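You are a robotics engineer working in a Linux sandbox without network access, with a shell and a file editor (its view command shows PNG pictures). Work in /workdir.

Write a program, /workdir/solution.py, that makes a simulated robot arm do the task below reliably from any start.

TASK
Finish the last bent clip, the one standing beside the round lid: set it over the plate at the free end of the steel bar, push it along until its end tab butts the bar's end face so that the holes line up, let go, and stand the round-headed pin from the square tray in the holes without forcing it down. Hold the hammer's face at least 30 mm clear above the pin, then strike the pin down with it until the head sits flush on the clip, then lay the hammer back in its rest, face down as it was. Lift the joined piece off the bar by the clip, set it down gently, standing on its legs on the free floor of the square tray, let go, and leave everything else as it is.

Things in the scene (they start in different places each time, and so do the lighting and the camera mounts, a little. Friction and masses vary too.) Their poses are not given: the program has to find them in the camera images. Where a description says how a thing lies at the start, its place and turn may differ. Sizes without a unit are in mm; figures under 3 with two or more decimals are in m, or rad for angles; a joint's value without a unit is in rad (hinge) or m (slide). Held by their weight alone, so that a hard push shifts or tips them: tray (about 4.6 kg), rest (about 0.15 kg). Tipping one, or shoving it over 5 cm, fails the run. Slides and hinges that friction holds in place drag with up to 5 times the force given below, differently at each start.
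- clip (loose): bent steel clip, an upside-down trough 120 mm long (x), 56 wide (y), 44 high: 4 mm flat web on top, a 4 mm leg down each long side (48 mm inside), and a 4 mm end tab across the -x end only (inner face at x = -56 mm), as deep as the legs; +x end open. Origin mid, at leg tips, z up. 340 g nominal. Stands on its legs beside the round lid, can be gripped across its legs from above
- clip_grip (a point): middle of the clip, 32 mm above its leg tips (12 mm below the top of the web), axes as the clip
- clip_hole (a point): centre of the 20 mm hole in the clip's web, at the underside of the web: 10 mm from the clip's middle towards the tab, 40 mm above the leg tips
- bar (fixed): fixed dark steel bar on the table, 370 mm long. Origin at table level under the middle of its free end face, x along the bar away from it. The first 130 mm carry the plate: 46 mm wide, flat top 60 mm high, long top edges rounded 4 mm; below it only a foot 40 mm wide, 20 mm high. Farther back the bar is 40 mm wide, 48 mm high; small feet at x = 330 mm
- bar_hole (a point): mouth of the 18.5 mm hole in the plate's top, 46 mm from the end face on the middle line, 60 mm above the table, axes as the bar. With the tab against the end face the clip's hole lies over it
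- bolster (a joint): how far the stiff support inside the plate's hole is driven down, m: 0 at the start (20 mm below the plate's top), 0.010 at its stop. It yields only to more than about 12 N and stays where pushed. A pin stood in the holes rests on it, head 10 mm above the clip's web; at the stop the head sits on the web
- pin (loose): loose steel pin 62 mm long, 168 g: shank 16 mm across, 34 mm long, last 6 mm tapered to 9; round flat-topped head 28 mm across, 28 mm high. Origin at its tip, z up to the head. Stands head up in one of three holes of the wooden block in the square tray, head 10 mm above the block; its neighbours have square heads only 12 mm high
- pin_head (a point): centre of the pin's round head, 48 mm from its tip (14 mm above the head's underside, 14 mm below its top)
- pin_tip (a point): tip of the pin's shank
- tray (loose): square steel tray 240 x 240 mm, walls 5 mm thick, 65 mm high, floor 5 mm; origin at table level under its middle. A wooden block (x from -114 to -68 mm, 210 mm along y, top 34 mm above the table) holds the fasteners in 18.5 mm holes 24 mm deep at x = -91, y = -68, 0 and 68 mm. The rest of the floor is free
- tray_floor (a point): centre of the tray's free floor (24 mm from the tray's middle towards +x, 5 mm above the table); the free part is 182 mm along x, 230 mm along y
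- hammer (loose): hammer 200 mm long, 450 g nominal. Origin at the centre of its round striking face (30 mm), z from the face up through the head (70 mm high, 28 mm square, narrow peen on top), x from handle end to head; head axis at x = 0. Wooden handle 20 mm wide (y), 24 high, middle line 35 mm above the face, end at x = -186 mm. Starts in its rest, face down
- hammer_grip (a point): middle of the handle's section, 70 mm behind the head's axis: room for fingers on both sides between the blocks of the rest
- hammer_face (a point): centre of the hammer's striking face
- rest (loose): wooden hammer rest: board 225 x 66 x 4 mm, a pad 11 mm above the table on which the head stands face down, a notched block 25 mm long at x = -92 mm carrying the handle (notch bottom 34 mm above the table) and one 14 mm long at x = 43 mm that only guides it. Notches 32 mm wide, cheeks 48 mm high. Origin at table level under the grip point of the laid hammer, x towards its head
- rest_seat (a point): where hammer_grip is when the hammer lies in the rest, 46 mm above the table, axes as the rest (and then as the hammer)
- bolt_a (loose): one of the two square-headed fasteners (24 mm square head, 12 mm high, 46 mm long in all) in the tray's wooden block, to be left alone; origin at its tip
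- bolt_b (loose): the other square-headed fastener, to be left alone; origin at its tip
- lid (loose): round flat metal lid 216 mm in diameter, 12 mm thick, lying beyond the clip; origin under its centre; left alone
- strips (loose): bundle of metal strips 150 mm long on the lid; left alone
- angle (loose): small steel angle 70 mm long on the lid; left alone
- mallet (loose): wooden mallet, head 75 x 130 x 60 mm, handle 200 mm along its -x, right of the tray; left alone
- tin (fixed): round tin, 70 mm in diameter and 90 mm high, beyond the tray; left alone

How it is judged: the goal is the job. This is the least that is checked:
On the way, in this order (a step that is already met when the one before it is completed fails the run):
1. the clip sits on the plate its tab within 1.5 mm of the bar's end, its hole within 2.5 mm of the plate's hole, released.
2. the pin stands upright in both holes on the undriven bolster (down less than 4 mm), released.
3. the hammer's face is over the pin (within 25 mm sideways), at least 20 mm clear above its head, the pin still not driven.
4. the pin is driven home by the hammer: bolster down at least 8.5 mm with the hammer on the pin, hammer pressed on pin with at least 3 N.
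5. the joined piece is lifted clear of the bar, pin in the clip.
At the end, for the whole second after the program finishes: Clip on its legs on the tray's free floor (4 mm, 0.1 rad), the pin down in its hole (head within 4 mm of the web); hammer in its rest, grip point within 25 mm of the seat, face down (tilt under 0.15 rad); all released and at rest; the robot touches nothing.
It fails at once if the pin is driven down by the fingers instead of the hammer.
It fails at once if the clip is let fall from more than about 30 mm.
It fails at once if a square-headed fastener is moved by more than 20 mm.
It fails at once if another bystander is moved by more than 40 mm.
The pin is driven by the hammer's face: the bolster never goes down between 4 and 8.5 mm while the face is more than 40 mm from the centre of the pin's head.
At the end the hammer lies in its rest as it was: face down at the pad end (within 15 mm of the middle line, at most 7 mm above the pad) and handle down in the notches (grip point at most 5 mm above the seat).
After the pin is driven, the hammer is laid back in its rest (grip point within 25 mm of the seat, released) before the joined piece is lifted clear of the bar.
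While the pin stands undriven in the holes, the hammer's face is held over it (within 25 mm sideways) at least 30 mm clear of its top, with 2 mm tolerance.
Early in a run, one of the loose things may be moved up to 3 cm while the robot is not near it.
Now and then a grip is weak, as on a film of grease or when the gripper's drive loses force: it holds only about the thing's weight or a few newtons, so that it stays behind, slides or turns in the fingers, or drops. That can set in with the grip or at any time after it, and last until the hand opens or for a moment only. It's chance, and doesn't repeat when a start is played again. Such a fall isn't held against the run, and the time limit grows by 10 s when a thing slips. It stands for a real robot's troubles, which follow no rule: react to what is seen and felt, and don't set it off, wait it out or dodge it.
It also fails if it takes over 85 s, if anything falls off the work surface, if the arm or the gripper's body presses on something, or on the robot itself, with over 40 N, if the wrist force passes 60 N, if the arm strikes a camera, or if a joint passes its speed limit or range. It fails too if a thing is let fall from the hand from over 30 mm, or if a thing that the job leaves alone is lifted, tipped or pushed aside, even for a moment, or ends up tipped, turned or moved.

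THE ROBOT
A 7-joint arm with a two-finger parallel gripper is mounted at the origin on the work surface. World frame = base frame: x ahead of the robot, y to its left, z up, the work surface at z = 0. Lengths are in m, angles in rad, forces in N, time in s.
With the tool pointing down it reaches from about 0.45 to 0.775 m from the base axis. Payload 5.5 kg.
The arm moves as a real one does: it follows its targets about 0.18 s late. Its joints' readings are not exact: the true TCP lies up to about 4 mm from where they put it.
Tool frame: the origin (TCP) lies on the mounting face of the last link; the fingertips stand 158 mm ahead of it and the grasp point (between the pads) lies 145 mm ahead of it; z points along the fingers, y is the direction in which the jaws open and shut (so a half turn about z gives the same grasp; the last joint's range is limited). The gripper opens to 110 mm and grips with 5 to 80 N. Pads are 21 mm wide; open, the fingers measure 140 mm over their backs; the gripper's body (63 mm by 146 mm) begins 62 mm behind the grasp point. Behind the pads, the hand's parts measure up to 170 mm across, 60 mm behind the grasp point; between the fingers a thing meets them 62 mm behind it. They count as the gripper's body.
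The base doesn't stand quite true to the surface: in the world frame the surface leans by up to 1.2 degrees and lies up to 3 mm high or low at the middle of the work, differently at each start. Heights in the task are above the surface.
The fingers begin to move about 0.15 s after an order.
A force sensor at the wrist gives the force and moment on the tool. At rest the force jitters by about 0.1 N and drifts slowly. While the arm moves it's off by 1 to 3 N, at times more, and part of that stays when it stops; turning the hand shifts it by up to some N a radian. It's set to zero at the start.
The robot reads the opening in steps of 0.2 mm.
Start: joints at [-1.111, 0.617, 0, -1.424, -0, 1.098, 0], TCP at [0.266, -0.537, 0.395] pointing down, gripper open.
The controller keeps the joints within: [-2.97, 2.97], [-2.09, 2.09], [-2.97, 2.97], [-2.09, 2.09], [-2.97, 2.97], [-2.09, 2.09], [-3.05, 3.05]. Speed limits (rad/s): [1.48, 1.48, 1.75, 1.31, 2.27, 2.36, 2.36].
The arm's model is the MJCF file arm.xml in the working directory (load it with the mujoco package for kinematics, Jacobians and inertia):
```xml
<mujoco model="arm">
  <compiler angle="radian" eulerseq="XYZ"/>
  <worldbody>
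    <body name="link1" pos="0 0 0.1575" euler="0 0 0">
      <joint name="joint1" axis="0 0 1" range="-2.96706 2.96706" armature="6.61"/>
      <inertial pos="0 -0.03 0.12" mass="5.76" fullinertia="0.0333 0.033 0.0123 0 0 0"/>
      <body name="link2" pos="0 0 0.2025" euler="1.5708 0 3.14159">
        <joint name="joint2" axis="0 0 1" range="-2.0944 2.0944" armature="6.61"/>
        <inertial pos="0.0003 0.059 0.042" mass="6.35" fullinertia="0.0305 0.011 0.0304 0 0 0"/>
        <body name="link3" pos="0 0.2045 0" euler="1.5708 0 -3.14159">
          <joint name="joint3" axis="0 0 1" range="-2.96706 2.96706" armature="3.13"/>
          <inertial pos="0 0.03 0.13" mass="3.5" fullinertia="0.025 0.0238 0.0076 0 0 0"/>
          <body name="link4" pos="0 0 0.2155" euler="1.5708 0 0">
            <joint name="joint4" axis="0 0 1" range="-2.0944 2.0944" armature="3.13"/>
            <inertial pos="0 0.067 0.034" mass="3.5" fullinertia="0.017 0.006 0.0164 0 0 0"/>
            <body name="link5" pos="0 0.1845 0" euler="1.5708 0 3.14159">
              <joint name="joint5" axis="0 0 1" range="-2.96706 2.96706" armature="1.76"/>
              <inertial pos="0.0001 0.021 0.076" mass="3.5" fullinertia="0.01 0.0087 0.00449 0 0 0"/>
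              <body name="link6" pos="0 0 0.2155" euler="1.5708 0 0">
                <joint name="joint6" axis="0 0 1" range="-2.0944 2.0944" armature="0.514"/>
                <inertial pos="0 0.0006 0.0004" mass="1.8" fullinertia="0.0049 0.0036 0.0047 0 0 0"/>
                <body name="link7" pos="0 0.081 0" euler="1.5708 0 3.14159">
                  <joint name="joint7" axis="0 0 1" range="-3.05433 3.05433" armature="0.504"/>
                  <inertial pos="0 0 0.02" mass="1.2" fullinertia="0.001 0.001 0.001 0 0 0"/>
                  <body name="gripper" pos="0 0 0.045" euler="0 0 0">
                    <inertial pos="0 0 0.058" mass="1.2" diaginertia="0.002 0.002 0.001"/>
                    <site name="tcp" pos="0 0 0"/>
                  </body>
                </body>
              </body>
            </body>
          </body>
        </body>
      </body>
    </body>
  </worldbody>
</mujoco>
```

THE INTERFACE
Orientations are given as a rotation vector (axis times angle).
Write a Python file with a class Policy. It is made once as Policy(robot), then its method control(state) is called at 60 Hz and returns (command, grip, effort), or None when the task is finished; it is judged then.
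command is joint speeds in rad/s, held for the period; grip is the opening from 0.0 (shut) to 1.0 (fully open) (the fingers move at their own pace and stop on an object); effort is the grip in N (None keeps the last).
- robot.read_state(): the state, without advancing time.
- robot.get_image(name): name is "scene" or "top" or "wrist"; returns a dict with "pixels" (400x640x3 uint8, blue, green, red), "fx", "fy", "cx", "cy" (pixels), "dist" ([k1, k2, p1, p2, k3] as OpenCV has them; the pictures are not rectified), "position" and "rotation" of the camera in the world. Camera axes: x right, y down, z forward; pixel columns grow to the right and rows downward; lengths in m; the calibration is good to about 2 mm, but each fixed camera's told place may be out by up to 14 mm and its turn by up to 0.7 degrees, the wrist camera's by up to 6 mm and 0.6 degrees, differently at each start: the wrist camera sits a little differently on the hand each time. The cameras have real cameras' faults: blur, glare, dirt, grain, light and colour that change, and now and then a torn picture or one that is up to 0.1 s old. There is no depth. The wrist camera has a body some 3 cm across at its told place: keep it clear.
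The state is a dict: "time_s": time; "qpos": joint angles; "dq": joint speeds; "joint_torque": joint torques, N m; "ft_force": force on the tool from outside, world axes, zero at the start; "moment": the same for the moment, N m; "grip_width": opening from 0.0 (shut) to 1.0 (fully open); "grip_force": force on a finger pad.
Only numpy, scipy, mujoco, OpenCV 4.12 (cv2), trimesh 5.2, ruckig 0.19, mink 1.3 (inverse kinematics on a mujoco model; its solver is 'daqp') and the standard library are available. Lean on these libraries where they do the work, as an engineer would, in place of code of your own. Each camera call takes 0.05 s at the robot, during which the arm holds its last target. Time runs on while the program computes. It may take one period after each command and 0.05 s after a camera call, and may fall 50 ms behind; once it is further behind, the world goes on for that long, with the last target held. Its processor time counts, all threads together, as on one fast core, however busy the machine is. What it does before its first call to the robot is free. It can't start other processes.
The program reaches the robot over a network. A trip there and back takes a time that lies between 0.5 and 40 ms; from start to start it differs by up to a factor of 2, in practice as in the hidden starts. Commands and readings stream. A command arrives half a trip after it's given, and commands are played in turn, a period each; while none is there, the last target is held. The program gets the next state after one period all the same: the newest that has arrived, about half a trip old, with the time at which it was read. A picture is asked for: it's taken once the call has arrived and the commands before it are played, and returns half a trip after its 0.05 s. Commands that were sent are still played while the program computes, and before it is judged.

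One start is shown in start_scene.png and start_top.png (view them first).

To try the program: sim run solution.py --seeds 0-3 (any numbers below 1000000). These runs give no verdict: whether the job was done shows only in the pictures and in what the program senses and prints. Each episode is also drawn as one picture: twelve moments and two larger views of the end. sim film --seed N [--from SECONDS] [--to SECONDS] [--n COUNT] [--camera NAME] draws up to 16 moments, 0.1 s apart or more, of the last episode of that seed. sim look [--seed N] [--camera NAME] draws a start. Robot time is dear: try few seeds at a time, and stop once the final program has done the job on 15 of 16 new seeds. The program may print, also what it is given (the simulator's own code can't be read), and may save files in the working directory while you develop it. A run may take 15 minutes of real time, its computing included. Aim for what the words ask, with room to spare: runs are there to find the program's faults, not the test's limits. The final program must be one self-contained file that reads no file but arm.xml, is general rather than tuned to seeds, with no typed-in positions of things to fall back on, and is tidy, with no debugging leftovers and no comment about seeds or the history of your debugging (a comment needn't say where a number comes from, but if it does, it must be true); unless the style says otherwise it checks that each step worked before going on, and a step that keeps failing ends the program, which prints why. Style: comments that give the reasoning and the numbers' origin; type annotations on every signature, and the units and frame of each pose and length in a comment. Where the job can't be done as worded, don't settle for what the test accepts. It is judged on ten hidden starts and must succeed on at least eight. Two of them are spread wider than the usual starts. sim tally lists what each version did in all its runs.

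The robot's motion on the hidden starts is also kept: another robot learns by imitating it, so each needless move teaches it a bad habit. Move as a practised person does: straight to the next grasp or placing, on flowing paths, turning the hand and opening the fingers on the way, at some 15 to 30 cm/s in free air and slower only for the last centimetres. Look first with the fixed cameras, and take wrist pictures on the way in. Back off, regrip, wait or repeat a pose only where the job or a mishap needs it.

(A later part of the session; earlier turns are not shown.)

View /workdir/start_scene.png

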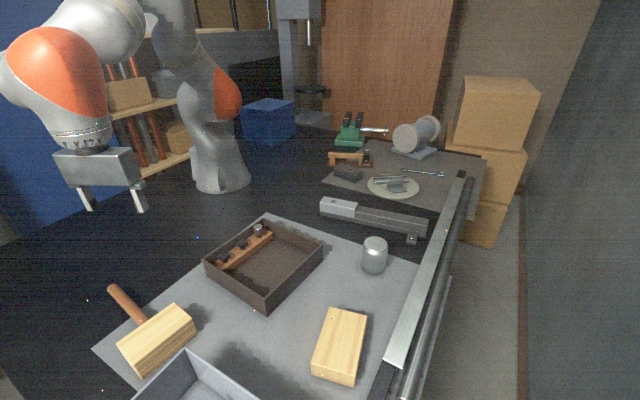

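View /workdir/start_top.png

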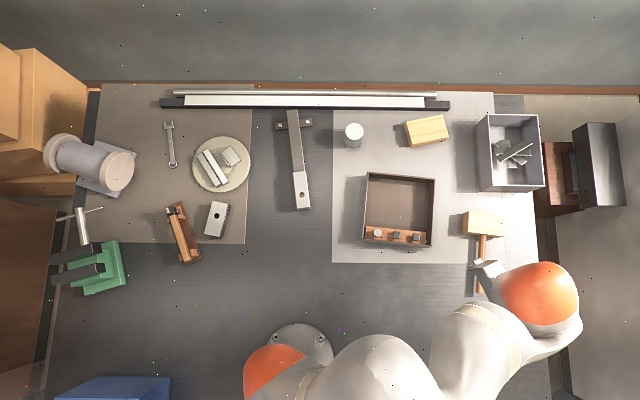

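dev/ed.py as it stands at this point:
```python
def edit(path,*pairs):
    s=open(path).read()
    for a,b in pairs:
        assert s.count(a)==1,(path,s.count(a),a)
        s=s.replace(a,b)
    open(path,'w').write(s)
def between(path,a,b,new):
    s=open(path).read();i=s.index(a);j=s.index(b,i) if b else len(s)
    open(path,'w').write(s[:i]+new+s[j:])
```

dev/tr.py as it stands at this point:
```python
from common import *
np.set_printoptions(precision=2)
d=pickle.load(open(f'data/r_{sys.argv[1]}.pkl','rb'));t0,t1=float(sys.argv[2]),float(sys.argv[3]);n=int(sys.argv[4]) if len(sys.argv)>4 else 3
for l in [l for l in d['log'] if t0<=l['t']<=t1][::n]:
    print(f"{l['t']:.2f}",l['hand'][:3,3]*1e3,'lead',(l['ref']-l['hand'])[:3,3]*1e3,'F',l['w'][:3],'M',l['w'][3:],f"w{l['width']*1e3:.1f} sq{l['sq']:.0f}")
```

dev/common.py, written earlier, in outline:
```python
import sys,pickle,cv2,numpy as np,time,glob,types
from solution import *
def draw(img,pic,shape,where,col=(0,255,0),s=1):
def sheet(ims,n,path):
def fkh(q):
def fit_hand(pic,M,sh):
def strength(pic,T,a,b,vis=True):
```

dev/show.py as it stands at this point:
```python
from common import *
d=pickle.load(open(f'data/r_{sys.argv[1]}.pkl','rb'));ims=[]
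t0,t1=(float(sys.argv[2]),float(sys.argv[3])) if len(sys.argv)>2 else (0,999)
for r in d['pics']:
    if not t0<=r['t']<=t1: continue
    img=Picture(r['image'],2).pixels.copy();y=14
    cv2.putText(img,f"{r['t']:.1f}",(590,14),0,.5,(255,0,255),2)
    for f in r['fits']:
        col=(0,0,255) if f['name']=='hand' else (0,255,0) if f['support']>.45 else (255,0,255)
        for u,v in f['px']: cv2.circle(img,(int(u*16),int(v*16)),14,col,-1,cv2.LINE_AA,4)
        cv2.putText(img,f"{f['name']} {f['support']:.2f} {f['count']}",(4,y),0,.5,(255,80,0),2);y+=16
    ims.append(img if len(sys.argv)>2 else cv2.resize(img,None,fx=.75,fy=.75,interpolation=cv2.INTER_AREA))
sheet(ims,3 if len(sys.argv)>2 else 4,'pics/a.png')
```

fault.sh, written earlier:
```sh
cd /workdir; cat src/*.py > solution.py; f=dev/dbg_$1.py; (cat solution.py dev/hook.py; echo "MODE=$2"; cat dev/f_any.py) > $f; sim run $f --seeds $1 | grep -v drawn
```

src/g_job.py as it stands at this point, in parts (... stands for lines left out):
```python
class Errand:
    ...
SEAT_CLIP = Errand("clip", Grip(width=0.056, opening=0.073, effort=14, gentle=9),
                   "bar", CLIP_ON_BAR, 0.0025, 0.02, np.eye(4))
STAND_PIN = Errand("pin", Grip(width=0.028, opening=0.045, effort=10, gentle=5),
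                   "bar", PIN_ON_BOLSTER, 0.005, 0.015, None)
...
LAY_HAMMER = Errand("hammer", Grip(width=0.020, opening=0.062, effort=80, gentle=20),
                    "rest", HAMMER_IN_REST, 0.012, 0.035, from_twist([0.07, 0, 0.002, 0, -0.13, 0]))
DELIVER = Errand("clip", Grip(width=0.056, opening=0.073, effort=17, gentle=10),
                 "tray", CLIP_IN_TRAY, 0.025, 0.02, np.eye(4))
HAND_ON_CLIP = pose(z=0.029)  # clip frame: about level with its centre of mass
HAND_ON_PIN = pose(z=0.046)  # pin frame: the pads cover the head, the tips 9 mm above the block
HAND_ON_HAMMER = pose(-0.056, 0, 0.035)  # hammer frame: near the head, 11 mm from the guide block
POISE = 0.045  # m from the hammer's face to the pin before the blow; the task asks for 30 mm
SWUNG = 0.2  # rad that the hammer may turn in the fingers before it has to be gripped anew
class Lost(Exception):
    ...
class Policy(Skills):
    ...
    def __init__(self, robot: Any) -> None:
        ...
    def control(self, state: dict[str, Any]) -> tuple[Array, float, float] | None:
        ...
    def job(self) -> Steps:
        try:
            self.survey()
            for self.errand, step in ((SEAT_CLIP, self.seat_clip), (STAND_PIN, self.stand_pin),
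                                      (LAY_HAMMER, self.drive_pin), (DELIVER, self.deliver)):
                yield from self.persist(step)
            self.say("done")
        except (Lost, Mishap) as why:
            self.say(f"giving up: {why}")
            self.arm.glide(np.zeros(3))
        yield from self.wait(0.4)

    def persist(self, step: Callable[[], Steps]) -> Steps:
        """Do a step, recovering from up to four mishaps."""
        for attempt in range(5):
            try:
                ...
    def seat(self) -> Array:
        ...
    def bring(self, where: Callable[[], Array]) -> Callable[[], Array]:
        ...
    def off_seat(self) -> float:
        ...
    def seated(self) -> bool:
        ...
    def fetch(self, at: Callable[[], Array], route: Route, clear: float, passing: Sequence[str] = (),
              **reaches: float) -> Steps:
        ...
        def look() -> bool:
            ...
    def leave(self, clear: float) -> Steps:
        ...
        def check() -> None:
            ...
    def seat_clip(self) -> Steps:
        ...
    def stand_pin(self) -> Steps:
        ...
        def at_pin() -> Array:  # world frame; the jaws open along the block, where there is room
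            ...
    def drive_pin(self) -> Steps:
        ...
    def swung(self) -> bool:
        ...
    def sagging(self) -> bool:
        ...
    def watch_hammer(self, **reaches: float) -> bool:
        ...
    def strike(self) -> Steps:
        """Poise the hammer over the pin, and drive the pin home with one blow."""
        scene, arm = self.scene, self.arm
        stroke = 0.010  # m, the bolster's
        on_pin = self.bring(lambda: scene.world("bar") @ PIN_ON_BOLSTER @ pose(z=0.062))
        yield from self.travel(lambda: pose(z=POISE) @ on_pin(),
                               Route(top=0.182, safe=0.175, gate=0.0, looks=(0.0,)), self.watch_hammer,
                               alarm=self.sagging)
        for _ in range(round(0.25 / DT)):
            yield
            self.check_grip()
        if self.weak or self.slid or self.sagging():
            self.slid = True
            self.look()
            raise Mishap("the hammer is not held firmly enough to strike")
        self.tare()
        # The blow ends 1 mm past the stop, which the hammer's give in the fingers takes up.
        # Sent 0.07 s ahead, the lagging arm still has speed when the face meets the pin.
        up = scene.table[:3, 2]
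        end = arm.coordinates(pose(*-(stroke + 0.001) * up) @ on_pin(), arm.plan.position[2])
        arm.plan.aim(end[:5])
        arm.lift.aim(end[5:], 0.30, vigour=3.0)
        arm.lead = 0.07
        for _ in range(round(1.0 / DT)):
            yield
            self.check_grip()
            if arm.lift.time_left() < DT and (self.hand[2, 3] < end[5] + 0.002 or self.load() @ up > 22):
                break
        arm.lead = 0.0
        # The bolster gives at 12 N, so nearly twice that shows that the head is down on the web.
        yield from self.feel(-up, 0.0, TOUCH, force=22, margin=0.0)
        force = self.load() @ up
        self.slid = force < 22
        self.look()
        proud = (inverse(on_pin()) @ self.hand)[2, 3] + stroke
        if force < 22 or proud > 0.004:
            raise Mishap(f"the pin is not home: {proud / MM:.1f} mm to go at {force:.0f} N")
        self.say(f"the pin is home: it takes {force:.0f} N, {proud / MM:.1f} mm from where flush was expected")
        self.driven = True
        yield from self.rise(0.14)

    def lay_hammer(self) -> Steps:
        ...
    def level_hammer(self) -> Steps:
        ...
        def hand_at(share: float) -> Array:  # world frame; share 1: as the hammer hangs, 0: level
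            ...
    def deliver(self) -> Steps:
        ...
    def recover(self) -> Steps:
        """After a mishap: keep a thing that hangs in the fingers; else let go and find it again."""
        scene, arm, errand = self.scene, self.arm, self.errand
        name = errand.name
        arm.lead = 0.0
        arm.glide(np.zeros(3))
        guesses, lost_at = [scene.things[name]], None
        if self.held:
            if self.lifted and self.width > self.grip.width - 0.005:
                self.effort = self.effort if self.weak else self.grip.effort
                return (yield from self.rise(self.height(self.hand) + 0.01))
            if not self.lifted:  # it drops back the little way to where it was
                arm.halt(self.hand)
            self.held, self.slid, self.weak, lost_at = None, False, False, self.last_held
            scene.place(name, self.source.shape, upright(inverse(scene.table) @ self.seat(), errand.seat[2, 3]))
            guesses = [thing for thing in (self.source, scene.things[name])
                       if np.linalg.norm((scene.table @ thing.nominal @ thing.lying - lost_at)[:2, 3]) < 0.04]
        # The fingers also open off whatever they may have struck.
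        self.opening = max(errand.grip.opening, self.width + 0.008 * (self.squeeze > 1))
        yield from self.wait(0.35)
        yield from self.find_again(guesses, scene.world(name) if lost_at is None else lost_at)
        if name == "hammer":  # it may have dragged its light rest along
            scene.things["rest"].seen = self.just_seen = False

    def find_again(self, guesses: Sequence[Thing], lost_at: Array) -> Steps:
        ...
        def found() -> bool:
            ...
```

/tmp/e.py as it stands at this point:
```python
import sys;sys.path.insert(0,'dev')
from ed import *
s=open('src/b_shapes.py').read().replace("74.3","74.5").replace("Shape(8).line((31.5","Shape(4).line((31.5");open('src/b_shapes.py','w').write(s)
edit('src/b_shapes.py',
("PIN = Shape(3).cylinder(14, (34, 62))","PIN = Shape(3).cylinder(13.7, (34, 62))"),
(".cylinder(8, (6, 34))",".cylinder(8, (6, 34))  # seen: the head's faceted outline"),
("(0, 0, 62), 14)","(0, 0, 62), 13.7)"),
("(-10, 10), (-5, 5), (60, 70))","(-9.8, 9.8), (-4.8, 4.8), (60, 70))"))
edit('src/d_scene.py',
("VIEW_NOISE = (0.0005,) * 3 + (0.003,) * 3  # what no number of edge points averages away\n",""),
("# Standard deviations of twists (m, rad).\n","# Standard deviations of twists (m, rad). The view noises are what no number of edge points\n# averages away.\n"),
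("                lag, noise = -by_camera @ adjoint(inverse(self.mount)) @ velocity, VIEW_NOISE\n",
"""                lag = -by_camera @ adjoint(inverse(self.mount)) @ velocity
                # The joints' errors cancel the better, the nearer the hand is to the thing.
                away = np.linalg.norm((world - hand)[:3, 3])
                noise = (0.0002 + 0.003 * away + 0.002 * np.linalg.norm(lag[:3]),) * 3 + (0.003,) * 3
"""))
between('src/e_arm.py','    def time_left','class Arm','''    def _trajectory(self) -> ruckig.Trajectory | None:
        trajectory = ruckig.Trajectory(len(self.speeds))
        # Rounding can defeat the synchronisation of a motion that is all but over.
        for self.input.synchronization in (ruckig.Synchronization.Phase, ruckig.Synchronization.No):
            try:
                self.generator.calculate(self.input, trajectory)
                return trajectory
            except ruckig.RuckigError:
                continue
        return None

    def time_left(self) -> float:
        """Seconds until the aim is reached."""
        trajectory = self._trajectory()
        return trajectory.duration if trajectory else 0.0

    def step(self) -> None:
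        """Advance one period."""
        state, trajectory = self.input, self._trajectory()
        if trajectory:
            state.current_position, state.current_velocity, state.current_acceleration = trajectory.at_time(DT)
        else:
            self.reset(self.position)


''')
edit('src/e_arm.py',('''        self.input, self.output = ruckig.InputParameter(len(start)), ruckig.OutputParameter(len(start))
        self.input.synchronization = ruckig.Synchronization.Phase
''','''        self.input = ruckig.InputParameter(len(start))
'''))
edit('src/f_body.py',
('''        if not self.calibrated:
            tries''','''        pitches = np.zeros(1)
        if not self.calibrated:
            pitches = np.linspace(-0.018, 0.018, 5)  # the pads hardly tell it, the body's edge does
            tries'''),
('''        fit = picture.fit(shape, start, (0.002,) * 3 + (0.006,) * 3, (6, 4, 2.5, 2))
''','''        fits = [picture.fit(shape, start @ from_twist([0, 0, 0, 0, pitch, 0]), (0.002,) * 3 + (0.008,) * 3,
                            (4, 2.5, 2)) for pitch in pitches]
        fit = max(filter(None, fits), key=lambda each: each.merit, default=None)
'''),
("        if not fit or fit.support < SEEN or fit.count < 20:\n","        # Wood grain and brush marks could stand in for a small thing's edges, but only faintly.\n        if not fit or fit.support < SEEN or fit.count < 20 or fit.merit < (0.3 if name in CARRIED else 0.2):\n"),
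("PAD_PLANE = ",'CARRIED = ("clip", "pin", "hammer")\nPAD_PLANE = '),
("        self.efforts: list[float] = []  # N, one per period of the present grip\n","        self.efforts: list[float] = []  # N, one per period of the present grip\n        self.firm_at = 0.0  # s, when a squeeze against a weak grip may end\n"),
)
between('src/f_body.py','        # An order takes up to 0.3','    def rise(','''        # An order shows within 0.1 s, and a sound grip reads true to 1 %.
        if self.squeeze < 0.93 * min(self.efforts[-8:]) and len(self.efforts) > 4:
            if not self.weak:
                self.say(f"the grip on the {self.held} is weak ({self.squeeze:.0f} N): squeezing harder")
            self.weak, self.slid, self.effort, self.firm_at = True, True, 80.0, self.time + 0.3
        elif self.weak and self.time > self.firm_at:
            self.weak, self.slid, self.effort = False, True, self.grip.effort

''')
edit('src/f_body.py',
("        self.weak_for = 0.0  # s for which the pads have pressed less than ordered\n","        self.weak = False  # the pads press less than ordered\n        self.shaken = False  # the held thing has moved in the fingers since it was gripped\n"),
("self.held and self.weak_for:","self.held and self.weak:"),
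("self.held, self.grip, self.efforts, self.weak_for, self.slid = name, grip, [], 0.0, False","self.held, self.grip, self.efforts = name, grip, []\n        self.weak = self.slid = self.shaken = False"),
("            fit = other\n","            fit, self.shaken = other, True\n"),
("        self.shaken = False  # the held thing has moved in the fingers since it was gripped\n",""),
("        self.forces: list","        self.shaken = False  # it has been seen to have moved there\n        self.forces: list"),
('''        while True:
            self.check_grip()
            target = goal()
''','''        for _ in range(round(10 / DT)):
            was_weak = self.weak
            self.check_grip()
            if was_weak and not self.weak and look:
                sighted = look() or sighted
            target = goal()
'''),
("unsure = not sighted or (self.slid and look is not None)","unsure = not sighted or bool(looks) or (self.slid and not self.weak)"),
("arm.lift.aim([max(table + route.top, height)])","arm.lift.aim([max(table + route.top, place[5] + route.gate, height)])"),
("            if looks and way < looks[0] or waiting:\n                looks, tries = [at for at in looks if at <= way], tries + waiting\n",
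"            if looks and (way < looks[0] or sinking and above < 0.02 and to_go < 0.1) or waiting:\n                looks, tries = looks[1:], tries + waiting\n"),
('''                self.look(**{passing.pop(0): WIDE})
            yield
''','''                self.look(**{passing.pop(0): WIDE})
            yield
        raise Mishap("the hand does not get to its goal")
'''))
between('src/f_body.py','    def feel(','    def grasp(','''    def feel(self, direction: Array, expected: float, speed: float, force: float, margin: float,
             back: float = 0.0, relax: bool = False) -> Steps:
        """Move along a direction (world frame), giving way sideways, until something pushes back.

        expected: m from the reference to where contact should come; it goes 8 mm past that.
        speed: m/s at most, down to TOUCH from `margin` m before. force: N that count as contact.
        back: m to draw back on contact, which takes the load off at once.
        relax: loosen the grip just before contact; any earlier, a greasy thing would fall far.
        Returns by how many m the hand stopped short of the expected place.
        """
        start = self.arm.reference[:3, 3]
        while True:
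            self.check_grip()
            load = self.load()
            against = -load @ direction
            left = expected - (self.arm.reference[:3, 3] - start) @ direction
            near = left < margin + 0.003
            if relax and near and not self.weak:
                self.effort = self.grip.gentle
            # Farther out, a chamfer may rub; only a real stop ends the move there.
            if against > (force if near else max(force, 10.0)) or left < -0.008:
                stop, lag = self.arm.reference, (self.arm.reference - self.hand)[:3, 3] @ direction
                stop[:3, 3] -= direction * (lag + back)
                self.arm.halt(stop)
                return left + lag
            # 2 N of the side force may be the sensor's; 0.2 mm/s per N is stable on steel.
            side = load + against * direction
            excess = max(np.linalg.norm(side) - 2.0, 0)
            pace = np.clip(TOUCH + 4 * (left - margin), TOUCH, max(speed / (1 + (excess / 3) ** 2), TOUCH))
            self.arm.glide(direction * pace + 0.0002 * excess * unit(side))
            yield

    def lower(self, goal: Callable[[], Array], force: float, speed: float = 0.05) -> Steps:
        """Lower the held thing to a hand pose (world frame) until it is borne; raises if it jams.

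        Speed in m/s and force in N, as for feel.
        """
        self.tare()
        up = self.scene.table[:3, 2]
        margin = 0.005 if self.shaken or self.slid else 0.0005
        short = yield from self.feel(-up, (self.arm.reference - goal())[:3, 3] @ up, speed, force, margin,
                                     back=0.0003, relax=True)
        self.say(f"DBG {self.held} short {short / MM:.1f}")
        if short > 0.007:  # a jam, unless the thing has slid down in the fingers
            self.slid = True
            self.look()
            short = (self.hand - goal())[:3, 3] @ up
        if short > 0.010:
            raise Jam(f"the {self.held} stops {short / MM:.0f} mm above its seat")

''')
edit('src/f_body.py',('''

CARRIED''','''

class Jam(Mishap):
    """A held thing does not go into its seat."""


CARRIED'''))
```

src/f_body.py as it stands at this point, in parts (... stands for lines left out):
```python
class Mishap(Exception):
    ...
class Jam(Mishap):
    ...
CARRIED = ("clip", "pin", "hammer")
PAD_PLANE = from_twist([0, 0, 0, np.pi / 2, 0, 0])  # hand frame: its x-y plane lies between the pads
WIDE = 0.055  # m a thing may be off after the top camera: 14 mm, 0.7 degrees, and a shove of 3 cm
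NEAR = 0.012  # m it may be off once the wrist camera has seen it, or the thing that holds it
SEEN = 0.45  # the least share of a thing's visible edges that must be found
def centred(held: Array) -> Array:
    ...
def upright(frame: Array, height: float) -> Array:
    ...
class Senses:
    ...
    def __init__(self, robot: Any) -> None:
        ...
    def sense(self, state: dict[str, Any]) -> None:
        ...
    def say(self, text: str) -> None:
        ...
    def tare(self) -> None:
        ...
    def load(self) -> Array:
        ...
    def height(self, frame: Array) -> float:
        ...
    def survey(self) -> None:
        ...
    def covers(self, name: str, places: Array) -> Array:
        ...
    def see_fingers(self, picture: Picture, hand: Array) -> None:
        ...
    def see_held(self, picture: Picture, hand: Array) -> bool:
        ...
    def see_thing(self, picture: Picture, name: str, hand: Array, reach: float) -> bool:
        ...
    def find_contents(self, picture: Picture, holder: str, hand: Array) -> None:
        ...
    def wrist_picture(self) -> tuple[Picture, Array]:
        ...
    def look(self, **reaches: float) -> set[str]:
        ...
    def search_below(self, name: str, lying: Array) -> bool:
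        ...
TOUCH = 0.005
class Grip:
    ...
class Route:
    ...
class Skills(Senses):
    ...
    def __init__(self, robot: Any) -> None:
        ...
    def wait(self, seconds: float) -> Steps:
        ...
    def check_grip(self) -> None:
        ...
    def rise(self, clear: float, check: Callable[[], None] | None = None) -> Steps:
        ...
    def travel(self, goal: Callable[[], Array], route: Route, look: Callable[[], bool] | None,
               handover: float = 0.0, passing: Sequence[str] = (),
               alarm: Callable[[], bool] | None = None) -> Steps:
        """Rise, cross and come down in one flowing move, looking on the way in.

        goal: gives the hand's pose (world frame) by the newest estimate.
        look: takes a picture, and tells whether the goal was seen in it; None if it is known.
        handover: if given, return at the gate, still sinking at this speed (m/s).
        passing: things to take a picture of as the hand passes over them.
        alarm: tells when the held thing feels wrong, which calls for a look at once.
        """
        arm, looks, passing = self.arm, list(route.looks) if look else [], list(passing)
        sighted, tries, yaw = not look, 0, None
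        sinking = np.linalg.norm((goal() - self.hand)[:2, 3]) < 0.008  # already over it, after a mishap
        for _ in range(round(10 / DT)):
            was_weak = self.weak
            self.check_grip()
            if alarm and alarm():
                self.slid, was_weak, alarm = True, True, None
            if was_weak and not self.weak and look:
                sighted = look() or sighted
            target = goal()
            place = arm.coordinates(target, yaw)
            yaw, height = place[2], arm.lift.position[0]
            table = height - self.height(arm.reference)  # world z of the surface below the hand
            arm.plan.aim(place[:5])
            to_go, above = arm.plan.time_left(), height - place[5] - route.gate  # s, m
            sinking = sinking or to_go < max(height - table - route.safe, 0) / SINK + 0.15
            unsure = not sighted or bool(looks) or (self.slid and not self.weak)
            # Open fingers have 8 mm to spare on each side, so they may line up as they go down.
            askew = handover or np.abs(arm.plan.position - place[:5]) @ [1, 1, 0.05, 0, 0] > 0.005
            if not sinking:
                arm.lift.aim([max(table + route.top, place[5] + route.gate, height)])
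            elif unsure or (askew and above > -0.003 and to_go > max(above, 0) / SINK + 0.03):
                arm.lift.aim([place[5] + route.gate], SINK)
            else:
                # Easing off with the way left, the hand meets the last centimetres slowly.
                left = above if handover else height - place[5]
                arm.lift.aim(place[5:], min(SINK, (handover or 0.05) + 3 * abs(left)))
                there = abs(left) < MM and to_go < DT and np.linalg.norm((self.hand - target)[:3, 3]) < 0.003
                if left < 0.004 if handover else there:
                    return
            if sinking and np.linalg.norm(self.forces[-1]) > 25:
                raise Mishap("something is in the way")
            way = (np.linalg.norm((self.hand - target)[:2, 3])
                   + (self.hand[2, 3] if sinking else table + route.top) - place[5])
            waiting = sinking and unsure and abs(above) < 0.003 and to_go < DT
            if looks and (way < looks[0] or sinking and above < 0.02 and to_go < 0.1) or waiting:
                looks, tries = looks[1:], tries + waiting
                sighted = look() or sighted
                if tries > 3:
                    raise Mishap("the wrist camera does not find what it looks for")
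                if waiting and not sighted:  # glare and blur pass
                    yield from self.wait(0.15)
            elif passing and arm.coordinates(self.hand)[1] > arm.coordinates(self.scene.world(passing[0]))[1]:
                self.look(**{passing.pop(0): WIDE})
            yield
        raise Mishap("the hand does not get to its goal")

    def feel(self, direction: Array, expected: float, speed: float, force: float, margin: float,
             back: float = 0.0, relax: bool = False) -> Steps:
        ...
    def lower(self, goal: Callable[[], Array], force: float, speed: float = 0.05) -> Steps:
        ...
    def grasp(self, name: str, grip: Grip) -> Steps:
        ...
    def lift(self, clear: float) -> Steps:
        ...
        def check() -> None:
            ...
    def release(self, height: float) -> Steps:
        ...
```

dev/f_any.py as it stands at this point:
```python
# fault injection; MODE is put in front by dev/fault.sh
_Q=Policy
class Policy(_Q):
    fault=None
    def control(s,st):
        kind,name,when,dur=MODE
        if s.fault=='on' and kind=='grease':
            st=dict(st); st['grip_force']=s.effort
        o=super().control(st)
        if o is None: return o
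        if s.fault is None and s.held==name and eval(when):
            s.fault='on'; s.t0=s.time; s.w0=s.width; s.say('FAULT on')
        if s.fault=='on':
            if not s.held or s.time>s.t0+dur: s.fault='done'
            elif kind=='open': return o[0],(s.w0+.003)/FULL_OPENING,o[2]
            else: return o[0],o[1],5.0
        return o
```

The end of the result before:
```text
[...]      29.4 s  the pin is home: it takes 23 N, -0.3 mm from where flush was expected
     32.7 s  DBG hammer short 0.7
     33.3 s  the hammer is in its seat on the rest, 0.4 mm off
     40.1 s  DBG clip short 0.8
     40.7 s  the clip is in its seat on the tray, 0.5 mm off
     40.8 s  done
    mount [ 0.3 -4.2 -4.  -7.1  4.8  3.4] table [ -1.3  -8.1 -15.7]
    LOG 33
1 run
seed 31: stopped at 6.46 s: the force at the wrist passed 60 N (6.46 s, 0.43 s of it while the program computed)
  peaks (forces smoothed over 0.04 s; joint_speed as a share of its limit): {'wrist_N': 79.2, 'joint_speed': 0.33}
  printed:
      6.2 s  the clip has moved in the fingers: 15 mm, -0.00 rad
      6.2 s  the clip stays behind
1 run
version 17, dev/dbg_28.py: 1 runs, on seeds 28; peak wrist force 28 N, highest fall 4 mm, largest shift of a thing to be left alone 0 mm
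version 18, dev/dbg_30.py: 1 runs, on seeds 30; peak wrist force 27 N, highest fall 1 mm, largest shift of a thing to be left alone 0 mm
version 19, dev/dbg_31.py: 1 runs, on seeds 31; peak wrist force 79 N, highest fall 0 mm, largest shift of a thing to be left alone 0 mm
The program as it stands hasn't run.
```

```bash
cd /workdir && python - <<'E'
import sys; sys.path.insert(0,'dev')
from ed import *
edit('src/g_job.py',
("""        arm.glide(np.zeros(3))
        guesses, lost_at""","""        arm.glide(np.zeros(3))
        yield  # for a fresh reading: the hand has gone on during any picture
        # The targets run ahead of the hand. A descent, or a lift that fails, must end at once.
        ahead = arm.lift.position[0] - self.hand[2, 3]
        if ahead < 0 or (self.held and not self.lifted):
            arm.lift.reset([self.hand[2, 3] + np.clip(ahead, 0.001, 0.006)])
        guesses, lost_at"""),
("""            if not self.lifted:  # it drops back the little way to where it was
                arm.halt(self.hand)
""",""),
("if force < 22 or proud > 0.004:","if force < 22 or not -0.006 < proud < 0.004:"))
edit('src/f_body.py',
("""                raise Mishap("something is in the way")
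""","""                arm.lift.reset([self.hand[2, 3] + 0.002])
                raise Mishap("something is in the way")
"""))
edit('dev/f_any.py',
("""        o=super().control(st)
""","""        if s.fault=='on' and kind=='stay':
            st=dict(st); st['grip_force']=s.effort; st['grip_width']=s.w0/FULL_OPENING
        o=super().control(st)
"""),
("s.w0=s.width;","s.w0=s.width; s.z0=s.hand[2,3];"),
("if not s.held or s.time>s.t0+dur:","if not s.held or s.time>s.t0+dur or (kind=='stay' and s.hand[2,3]>s.z0+.027):"),
("elif kind=='open':","elif kind in('open','stay'):"))
E
bash dev/fault.sh 31 "('stay','clip','True',9)"; bash dev/fault.sh 32 "('grease','hammer','s.driven and s.height(s.hand)>.15',0.25)"; bash dev/fault.sh 33 "('stay','pin','True',9)";  bash dev/fault.sh 34 "('stay','clip','s.driven',9)"; sim tally | tail -5
```

```text
seed 31: ran (42.35 s, 0.8 s of it while the program computed)
  peaks (forces smoothed over 0.04 s; joint_speed as a share of its limit): {'wrist_N': 25.89, 'joint_speed': 0.46}
  printed:
      6.2 s  FAULT on
      6.6 s  the clip has moved in the fingers: 15 mm, -0.00 rad
      6.6 s  the clip stays behind
      9.6 s  the clip has moved in the fingers: 2 mm, -0.03 rad
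     12.8 s  DBG clip short -0.2
     13.9 s  DBG clip short -0.8
     14.5 s  the clip is in its seat on the bar, 0.7 mm off
     20.9 s  DBG pin short 4.2
     21.5 s  the pin is in its seat on the bar, 0.5 mm off
     28.7 s  DBG hammer short 0.2
     28.7 s  the pin is home: it takes 22 N, -0.8 mm from where flush was expected
     32.8 s  DBG hammer short -1.8
     33.4 s  the hammer is in its seat on the rest, 0.3 mm off
     40.0 s  DBG clip short 1.4
     40.6 s  the clip is in its seat on the tray, 0.3 mm off
     40.6 s  done
    mount [-2.6  1.3  0.8 -6.9 -5.9 -5.4] table [  1.7   7.3 -11.5]
    LOG 34
1 run
seed 32: ran (40.41 s, 0.62 s of it while the program computed)
  peaks (forces smoothed over 0.04 s; joint_speed as a share of its limit): {'wrist_N': 26.65, 'joint_speed': 0.74}
  printed:
     10.2 s  DBG clip short 0.6
     11.3 s  DBG clip short -0.5
     11.9 s  the clip is in its seat on the bar, 0.2 mm off
     17.9 s  DBG pin short 0.1
     18.6 s  the pin is in its seat on the bar, 0.2 mm off
     22.7 s  the grip on the hammer is weak (63 N): squeezing harder
     23.0 s  the hammer has moved in the fingers: 9 mm, 0.09 rad
     24.9 s  DBG hammer short 0.4
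     24.9 s  the pin is home: it takes 22 N, -0.4 mm from where flush was expected
     25.4 s  FAULT on
     25.7 s  the grip on the hammer is weak (5 N): squeezing harder
     26.0 s  the hammer has moved in the fingers: 74 mm, 1.05 rad
     26.0 s  the hammer has swung in the fingers
     29.8 s  DBG hammer short -3.0
     31.6 s  the hammer is in its seat on the rest, 5.4 mm off
     38.0 s  DBG clip short 0.3
     38.6 s  the clip is in its seat on the tray, 0.2 mm off
     38.7 s  done
    mount [ 0.9 -1.   1.9 -1.4  4.4 -5.8] table [ 1.1  1.1 -7. ]
    LOG 35
1 run
seed 33: ran (43.34 s, 0.81 s of it while the program computed)
  peaks (forces smoothed over 0.04 s; joint_speed as a share of its limit): {'wrist_N': 26.53, 'joint_speed': 0.45}
  printed:
     10.7 s  DBG clip short -7.1
     12.9 s  DBG clip short -7.0
     13.6 s  the clip is in its seat on the bar, 1.3 mm off
     16.5 s  FAULT on
     16.9 s  the pin has moved in the fingers: 25 mm, 0.34 rad
     16.9 s  the pin stays behind
     18.7 s  the pin has moved in the fingers: 6 mm, 0.00 rad
     22.5 s  DBG pin short 2.7
     23.1 s  the pin is in its seat on the bar, 1.7 mm off
     26.6 s  the hammer has moved in the fingers: 1 mm, 0.02 rad
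     29.4 s  DBG hammer short 0.1
     29.4 s  the pin is home: it takes 23 N, -0.9 mm from where flush was expected
     33.8 s  DBG hammer short -0.8
     34.4 s  the hammer is in its seat on the rest, 0.6 mm off
     40.9 s  DBG clip short 1.9
     41.5 s  the clip is in its seat on the tray, 0.3 mm off
     41.5 s  done
    mount [ -0.    2.9   0.1 -13.8   4.8  -5.8] table [-3.9 -1.3 20.9]
    LOG 36
1 run
seed 34: ran (41.78 s, 0.47 s of it while the program computed)
  peaks (forces smoothed over 0.04 s; joint_speed as a share of its limit): {'wrist_N': 26.37, 'joint_speed': 0.78}
  printed:
     10.2 s  DBG clip short 1.3
     11.4 s  DBG clip short -1.0
     12.0 s  the clip is in its seat on the bar, 0.0 mm off
     18.3 s  DBG pin short 0.4
     18.9 s  the pin is in its seat on the bar, 0.5 mm off
     26.1 s  DBG hammer short 1.0
     26.1 s  the pin is home: it takes 22 N, 0.1 mm from where flush was expected
     30.1 s  DBG hammer short -0.5
     30.7 s  the hammer is in its seat on the rest, 0.1 mm off
     34.1 s  FAULT on
     34.5 s  the clip has moved in the fingers: 14 mm, 0.01 rad
     34.5 s  the clip stays behind
     39.4 s  DBG clip short 0.9
     40.0 s  the clip is in its seat on the tray, 0.2 mm off
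     40.1 s  done
    mount [ 4.1 -4.1 -1.3  1.1 -4.   0.5] table [-3.2  4.5  3.1]
    LOG 37
1 run
version 20, dev/dbg_31.py: 1 runs, on seeds 31; peak wrist force 26 N, highest fall 1 mm, largest shift of a thing to be left alone 0 mm
version 21, dev/dbg_32.py: 1 runs, on seeds 32; peak wrist force 27 N, highest fall 1 mm, largest shift of a thing to be left alone 0 mm
version 22, dev/dbg_33.py: 1 runs, on seeds 33; peak wrist force 26 N, highest fall 1 mm, largest shift of a thing to be left alone 0 mm
version 23, dev/dbg_34.py: 1 runs, on seeds 34; peak wrist force 26 N, highest fall 1 mm, largest shift of a thing to be left alone 0 mm
The program as it stands hasn't run.
```

```bash
cd /workdir && python dev/tr.py 36 8.8 13.2 7 | cut -c1-135; cat > dev/t_off.py <<'E'
from common import *
np.set_printoptions(precision=1)
for k in sys.argv[1:]:
    d=pickle.load(open(f'data/r_{k}.pkl','rb')); bar=d['table']@d['things']['bar']
    out=[]
    for p in d['pics']:
        for f in p['fits']:
            if f['name'] in('CLIP','JOINED') and p['held']!='clip' and f['support']>.6 and p['t']>9:
                H=from_twist(np.r_[p['image']['position'],p['image']['rotation']])@inverse(d['told'])
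                o=to_twist(inverse(bar@CLIP_ON_BAR)@H@d['mount']@f['pose'])*1e3
                if abs(o[1])<20: out.append(f"{p['t']:.0f}s{o[:3]}")
    print(k,*out)
E
python dev/t_off.py 27 33 34 35 36 37; python dev/show.py 36 7 24
```

View /workdir/pics/a.png

```text
8.80 [497.07   0.31  55.16] lead [ 0.09  0.01 -4.74] F [-0.32 -0.78 -3.97] M [-0.02 -0.02  0.  ] w55.7 sq9
8.92 [497.04   0.31  52.15] lead [ 0.1   0.01 -2.95] F [-0.34 -0.62 -4.16] M [-0.02 -0.01  0.  ] w55.7 sq9
9.03 [497.11   0.31  50.3 ] lead [ 0.04  0.01 -1.85] F [-0.44 -0.85  1.08] M [-0.11  0.03  0.  ] w55.7 sq9
9.15 [497.17   0.3   49.18] lead [-0.03  0.02 -1.3 ] F [-0.43 -0.91  1.49] M [-0.11  0.01  0.01] w55.7 sq9
9.27 [497.17   0.31  48.4 ] lead [-0.04  0.02 -1.11] F [-0.48 -0.64  1.31] M [-0.11 -0.    0.  ] w55.7 sq9
9.38 [497.17   0.32  47.76] lead [-0.04  0.01 -1.06] F [-0.38 -0.77  1.32] M [-0.1  0.   0. ] w55.7 sq9
9.50 [497.17   0.32  47.16] lead [-0.05  0.01 -1.04] F [-0.33 -0.72  1.19] M [-0.1   0.01  0.  ] w55.7 sq9
9.62 [497.16   0.31  46.57] lead [-0.04  0.02 -1.03] F [-0.09 -0.58  1.38] M [-0.11  0.01  0.  ] w55.7 sq9
9.73 [497.17   0.32  45.99] lead [-0.05  0.01 -1.04] F [-0.46 -0.58  1.18] M [-0.1  0.  -0. ] w55.7 sq9
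9.85 [497.15   0.32  45.41] lead [-0.04  0.02 -1.03] F [-0.46 -0.69  1.44] M [-0.1 -0.   0. ] w55.7 sq9
9.97 [497.15   0.32  44.82] lead [-0.05  0.01 -1.03] F [-0.41 -0.55  1.57] M [-0.1  -0.    0.01] w55.7 sq9
10.08 [497.15   0.32  44.24] lead [-0.05  0.01 -1.04] F [-0.27 -0.6   1.59] M [-0.1   0.01  0.  ] w55.7 sq9
10.20 [497.15   0.32  43.66] lead [-0.05  0.01 -1.04] F [-0.3  -0.38  1.16] M [-0.09 -0.    0.01] w55.7 sq9
10.32 [497.14   0.32  43.07] lead [-0.05  0.02 -1.03] F [-0.38 -0.56  1.27] M [-0.1  0.   0. ] w55.7 sq9
10.43 [497.13   0.32  42.49] lead [-0.04  0.02 -1.03] F [-0.4  -0.35  1.16] M [-0.1 -0.   0. ] w55.7 sq9
10.55 [497.13   0.32  41.91] lead [-0.05  0.02 -1.04] F [-0.21 -0.58  1.21] M [-0.1   0.    0.01] w55.7 sq9
10.67 [497.13   0.33  41.33] lead [-0.05  0.01 -1.04] F [-0.04 -0.45  1.22] M [-0.11 -0.    0.  ] w55.7 sq9
10.78 [497.12   0.33  40.74] lead [ 0.57 -0.02  0.58] F [-0.   -0.57  1.41] M [-0.1 -0.   0. ] w55.7 sq9
10.90 [497.25   0.31  40.86] lead [ 3.41 -0.18  0.44] F [-1.31 -0.5  -1.13] M [-0.06  0.13 -0.  ] w55.7 sq9
11.02 [498.92   0.21  41.14] lead [ 4.74 -0.26  0.15] F [-1.35 -0.18 -1.27] M [-0.05  0.11 -0.01] w55.7 sq9
11.13 [501.6    0.06  41.22] lead [ 3.89 -0.22  0.05] F [-1.13 -0.54 -1.6 ] M [-0.06  0.09 -0.01] w55.7 sq9
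11.25 [503.92  -0.08  41.23] lead [ 2.68 -0.15  0.03] F [-0.52 -0.93 -1.42] M [-0.05  0.09 -0.01] w55.7 sq9
11.37 [505.53  -0.18  41.22] lead [ 1.75 -0.09  0.04] F [-0.81 -0.4  -1.28] M [-0.06  0.08 -0.  ] w55.7 sq9
11.48 [506.57  -0.25  41.22] lead [ 1.29 -0.06  0.03] F [-0.66 -0.61 -1.43] M [-0.05  0.09 -0.  ] w55.7 sq9
11.60 [507.3   -0.29  41.21] lead [ 1.15 -0.05  0.04] F [-0.91 -0.36 -1.63] M [-0.05  0.09 -0.01] w55.7 sq9
11.72 [507.92  -0.33  41.21] lead [ 1.1  -0.05  0.04] F [-0.81 -0.46 -1.29] M [-0.06  0.09 -0.01] w55.7 sq9
11.83 [508.52  -0.37  41.21] lead [ 1.08 -0.05  0.03] F [-1.06 -0.67 -1.62] M [-0.06  0.1  -0.01] w55.7 sq9
11.95 [509.09  -0.4   41.2 ] lead [ 1.1  -0.05  0.04] F [-2.09 -0.81 -0.17] M [-0.08  0.27 -0.01] w55.7 sq9
12.07 [509.64  -0.44  41.21] lead [ 1.13 -0.05  0.05] F [-1.8  -0.42 -0.38] M [-0.08  0.25 -0.  ] w55.7 sq9
12.18 [510.23  -0.49  41.22] lead [ 1.13 -0.03  0.06] F [-1.76 -0.54 -0.03] M [-0.1   0.25 -0.01] w55.7 sq9
12.30 [510.8   -0.51  41.23] lead [ 1.13 -0.04  0.06] F [-1.89 -0.94  0.09] M [-0.1   0.25 -0.01] w55.7 sq9
12.42 [511.39  -0.56  41.25] lead [ 1.13 -0.04  0.07] F [-1.64 -1.19  0.02] M [-0.12  0.25 -0.  ] w55.7 sq9
12.53 [511.97  -0.59  41.26] lead [ 1.13 -0.04  0.07] F [-1.49 -0.89 -0.02] M [-0.13  0.25 -0.  ] w55.7 sq9
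12.65 [512.55  -0.63  41.28] lead [ 1.13 -0.03  0.07] F [-1.73 -0.98 -0.35] M [-0.13  0.25 -0.01] w55.7 sq9
12.77 [513.13  -0.67  41.3 ] lead [ 1.13 -0.03  0.07] F [-1.88 -0.92 -0.05] M [-0.13  0.25 -0.01] w55.7 sq9
12.88 [513.71  -0.72  41.32] lead [ 1.13 -0.02  0.07] F [-1.6  -0.81  0.18] M [-0.14  0.25 -0.01] w55.7 sq9
13.00 [514.3   -0.76  41.33] lead [-0.25  0.07  0.07] F [-1.65 -1.06 -0.  ] M [-0.15  0.25 -0.01] w55.7 sq9
13.12 [514.35  -0.73  41.37] lead [-0.3   0.04  0.04] F [ 0.04 -0.74 -1.25] M [-0.07 -0.09  0.02] w55.7 sq9
27 13s[-0.3  0.1  1.1] 18s[-0.8  1.1  0.5] 18s[-0.5  0.3  0.9] 42s[-0.4 -0.1  0.6] 43s[-0.6  0.2  0.4]
33 12s[-0.  -0.6  0.3] 17s[-0.1 -0.   0.6] 18s[-0.2 -0.5  0.4] 35s[ 0.6 -0.5  0.9] 35s[ 0.2 -0.6  0.7]
34 15s[0.7 0.3 0.3] 19s[-0.6  1.2  0.9] 20s[-0.3  0.4  1.6] 35s[-0.2  0.6  2.8] 36s[-0.3  0.5  0.9]
35 12s[-0.2 -0.3  0.9] 16s[-1.   0.7  0.5] 16s[-0.7 -0.1  0.8] 33s[-0.6 -0.5  0.5] 33s[-0.7 -0.1  0.2]
36 14s[1.3 0.3 0.5] 20s[-0.2  0.2  3.1] 21s[-0.2  0.4  0.8] 36s[-0.3 -0.7 -0.3] 36s[-0.4  0.3 -0.1]
37 12s[-0.  -0.1  1.5] 16s[-0.7  0.4  1.4] 17s[-0.4  0.1  1.5] 33s[-0.  -0.3  1.8] 33s[-0.4 -0.1  1.1] 35s[-0.1  0.   1.5]
```

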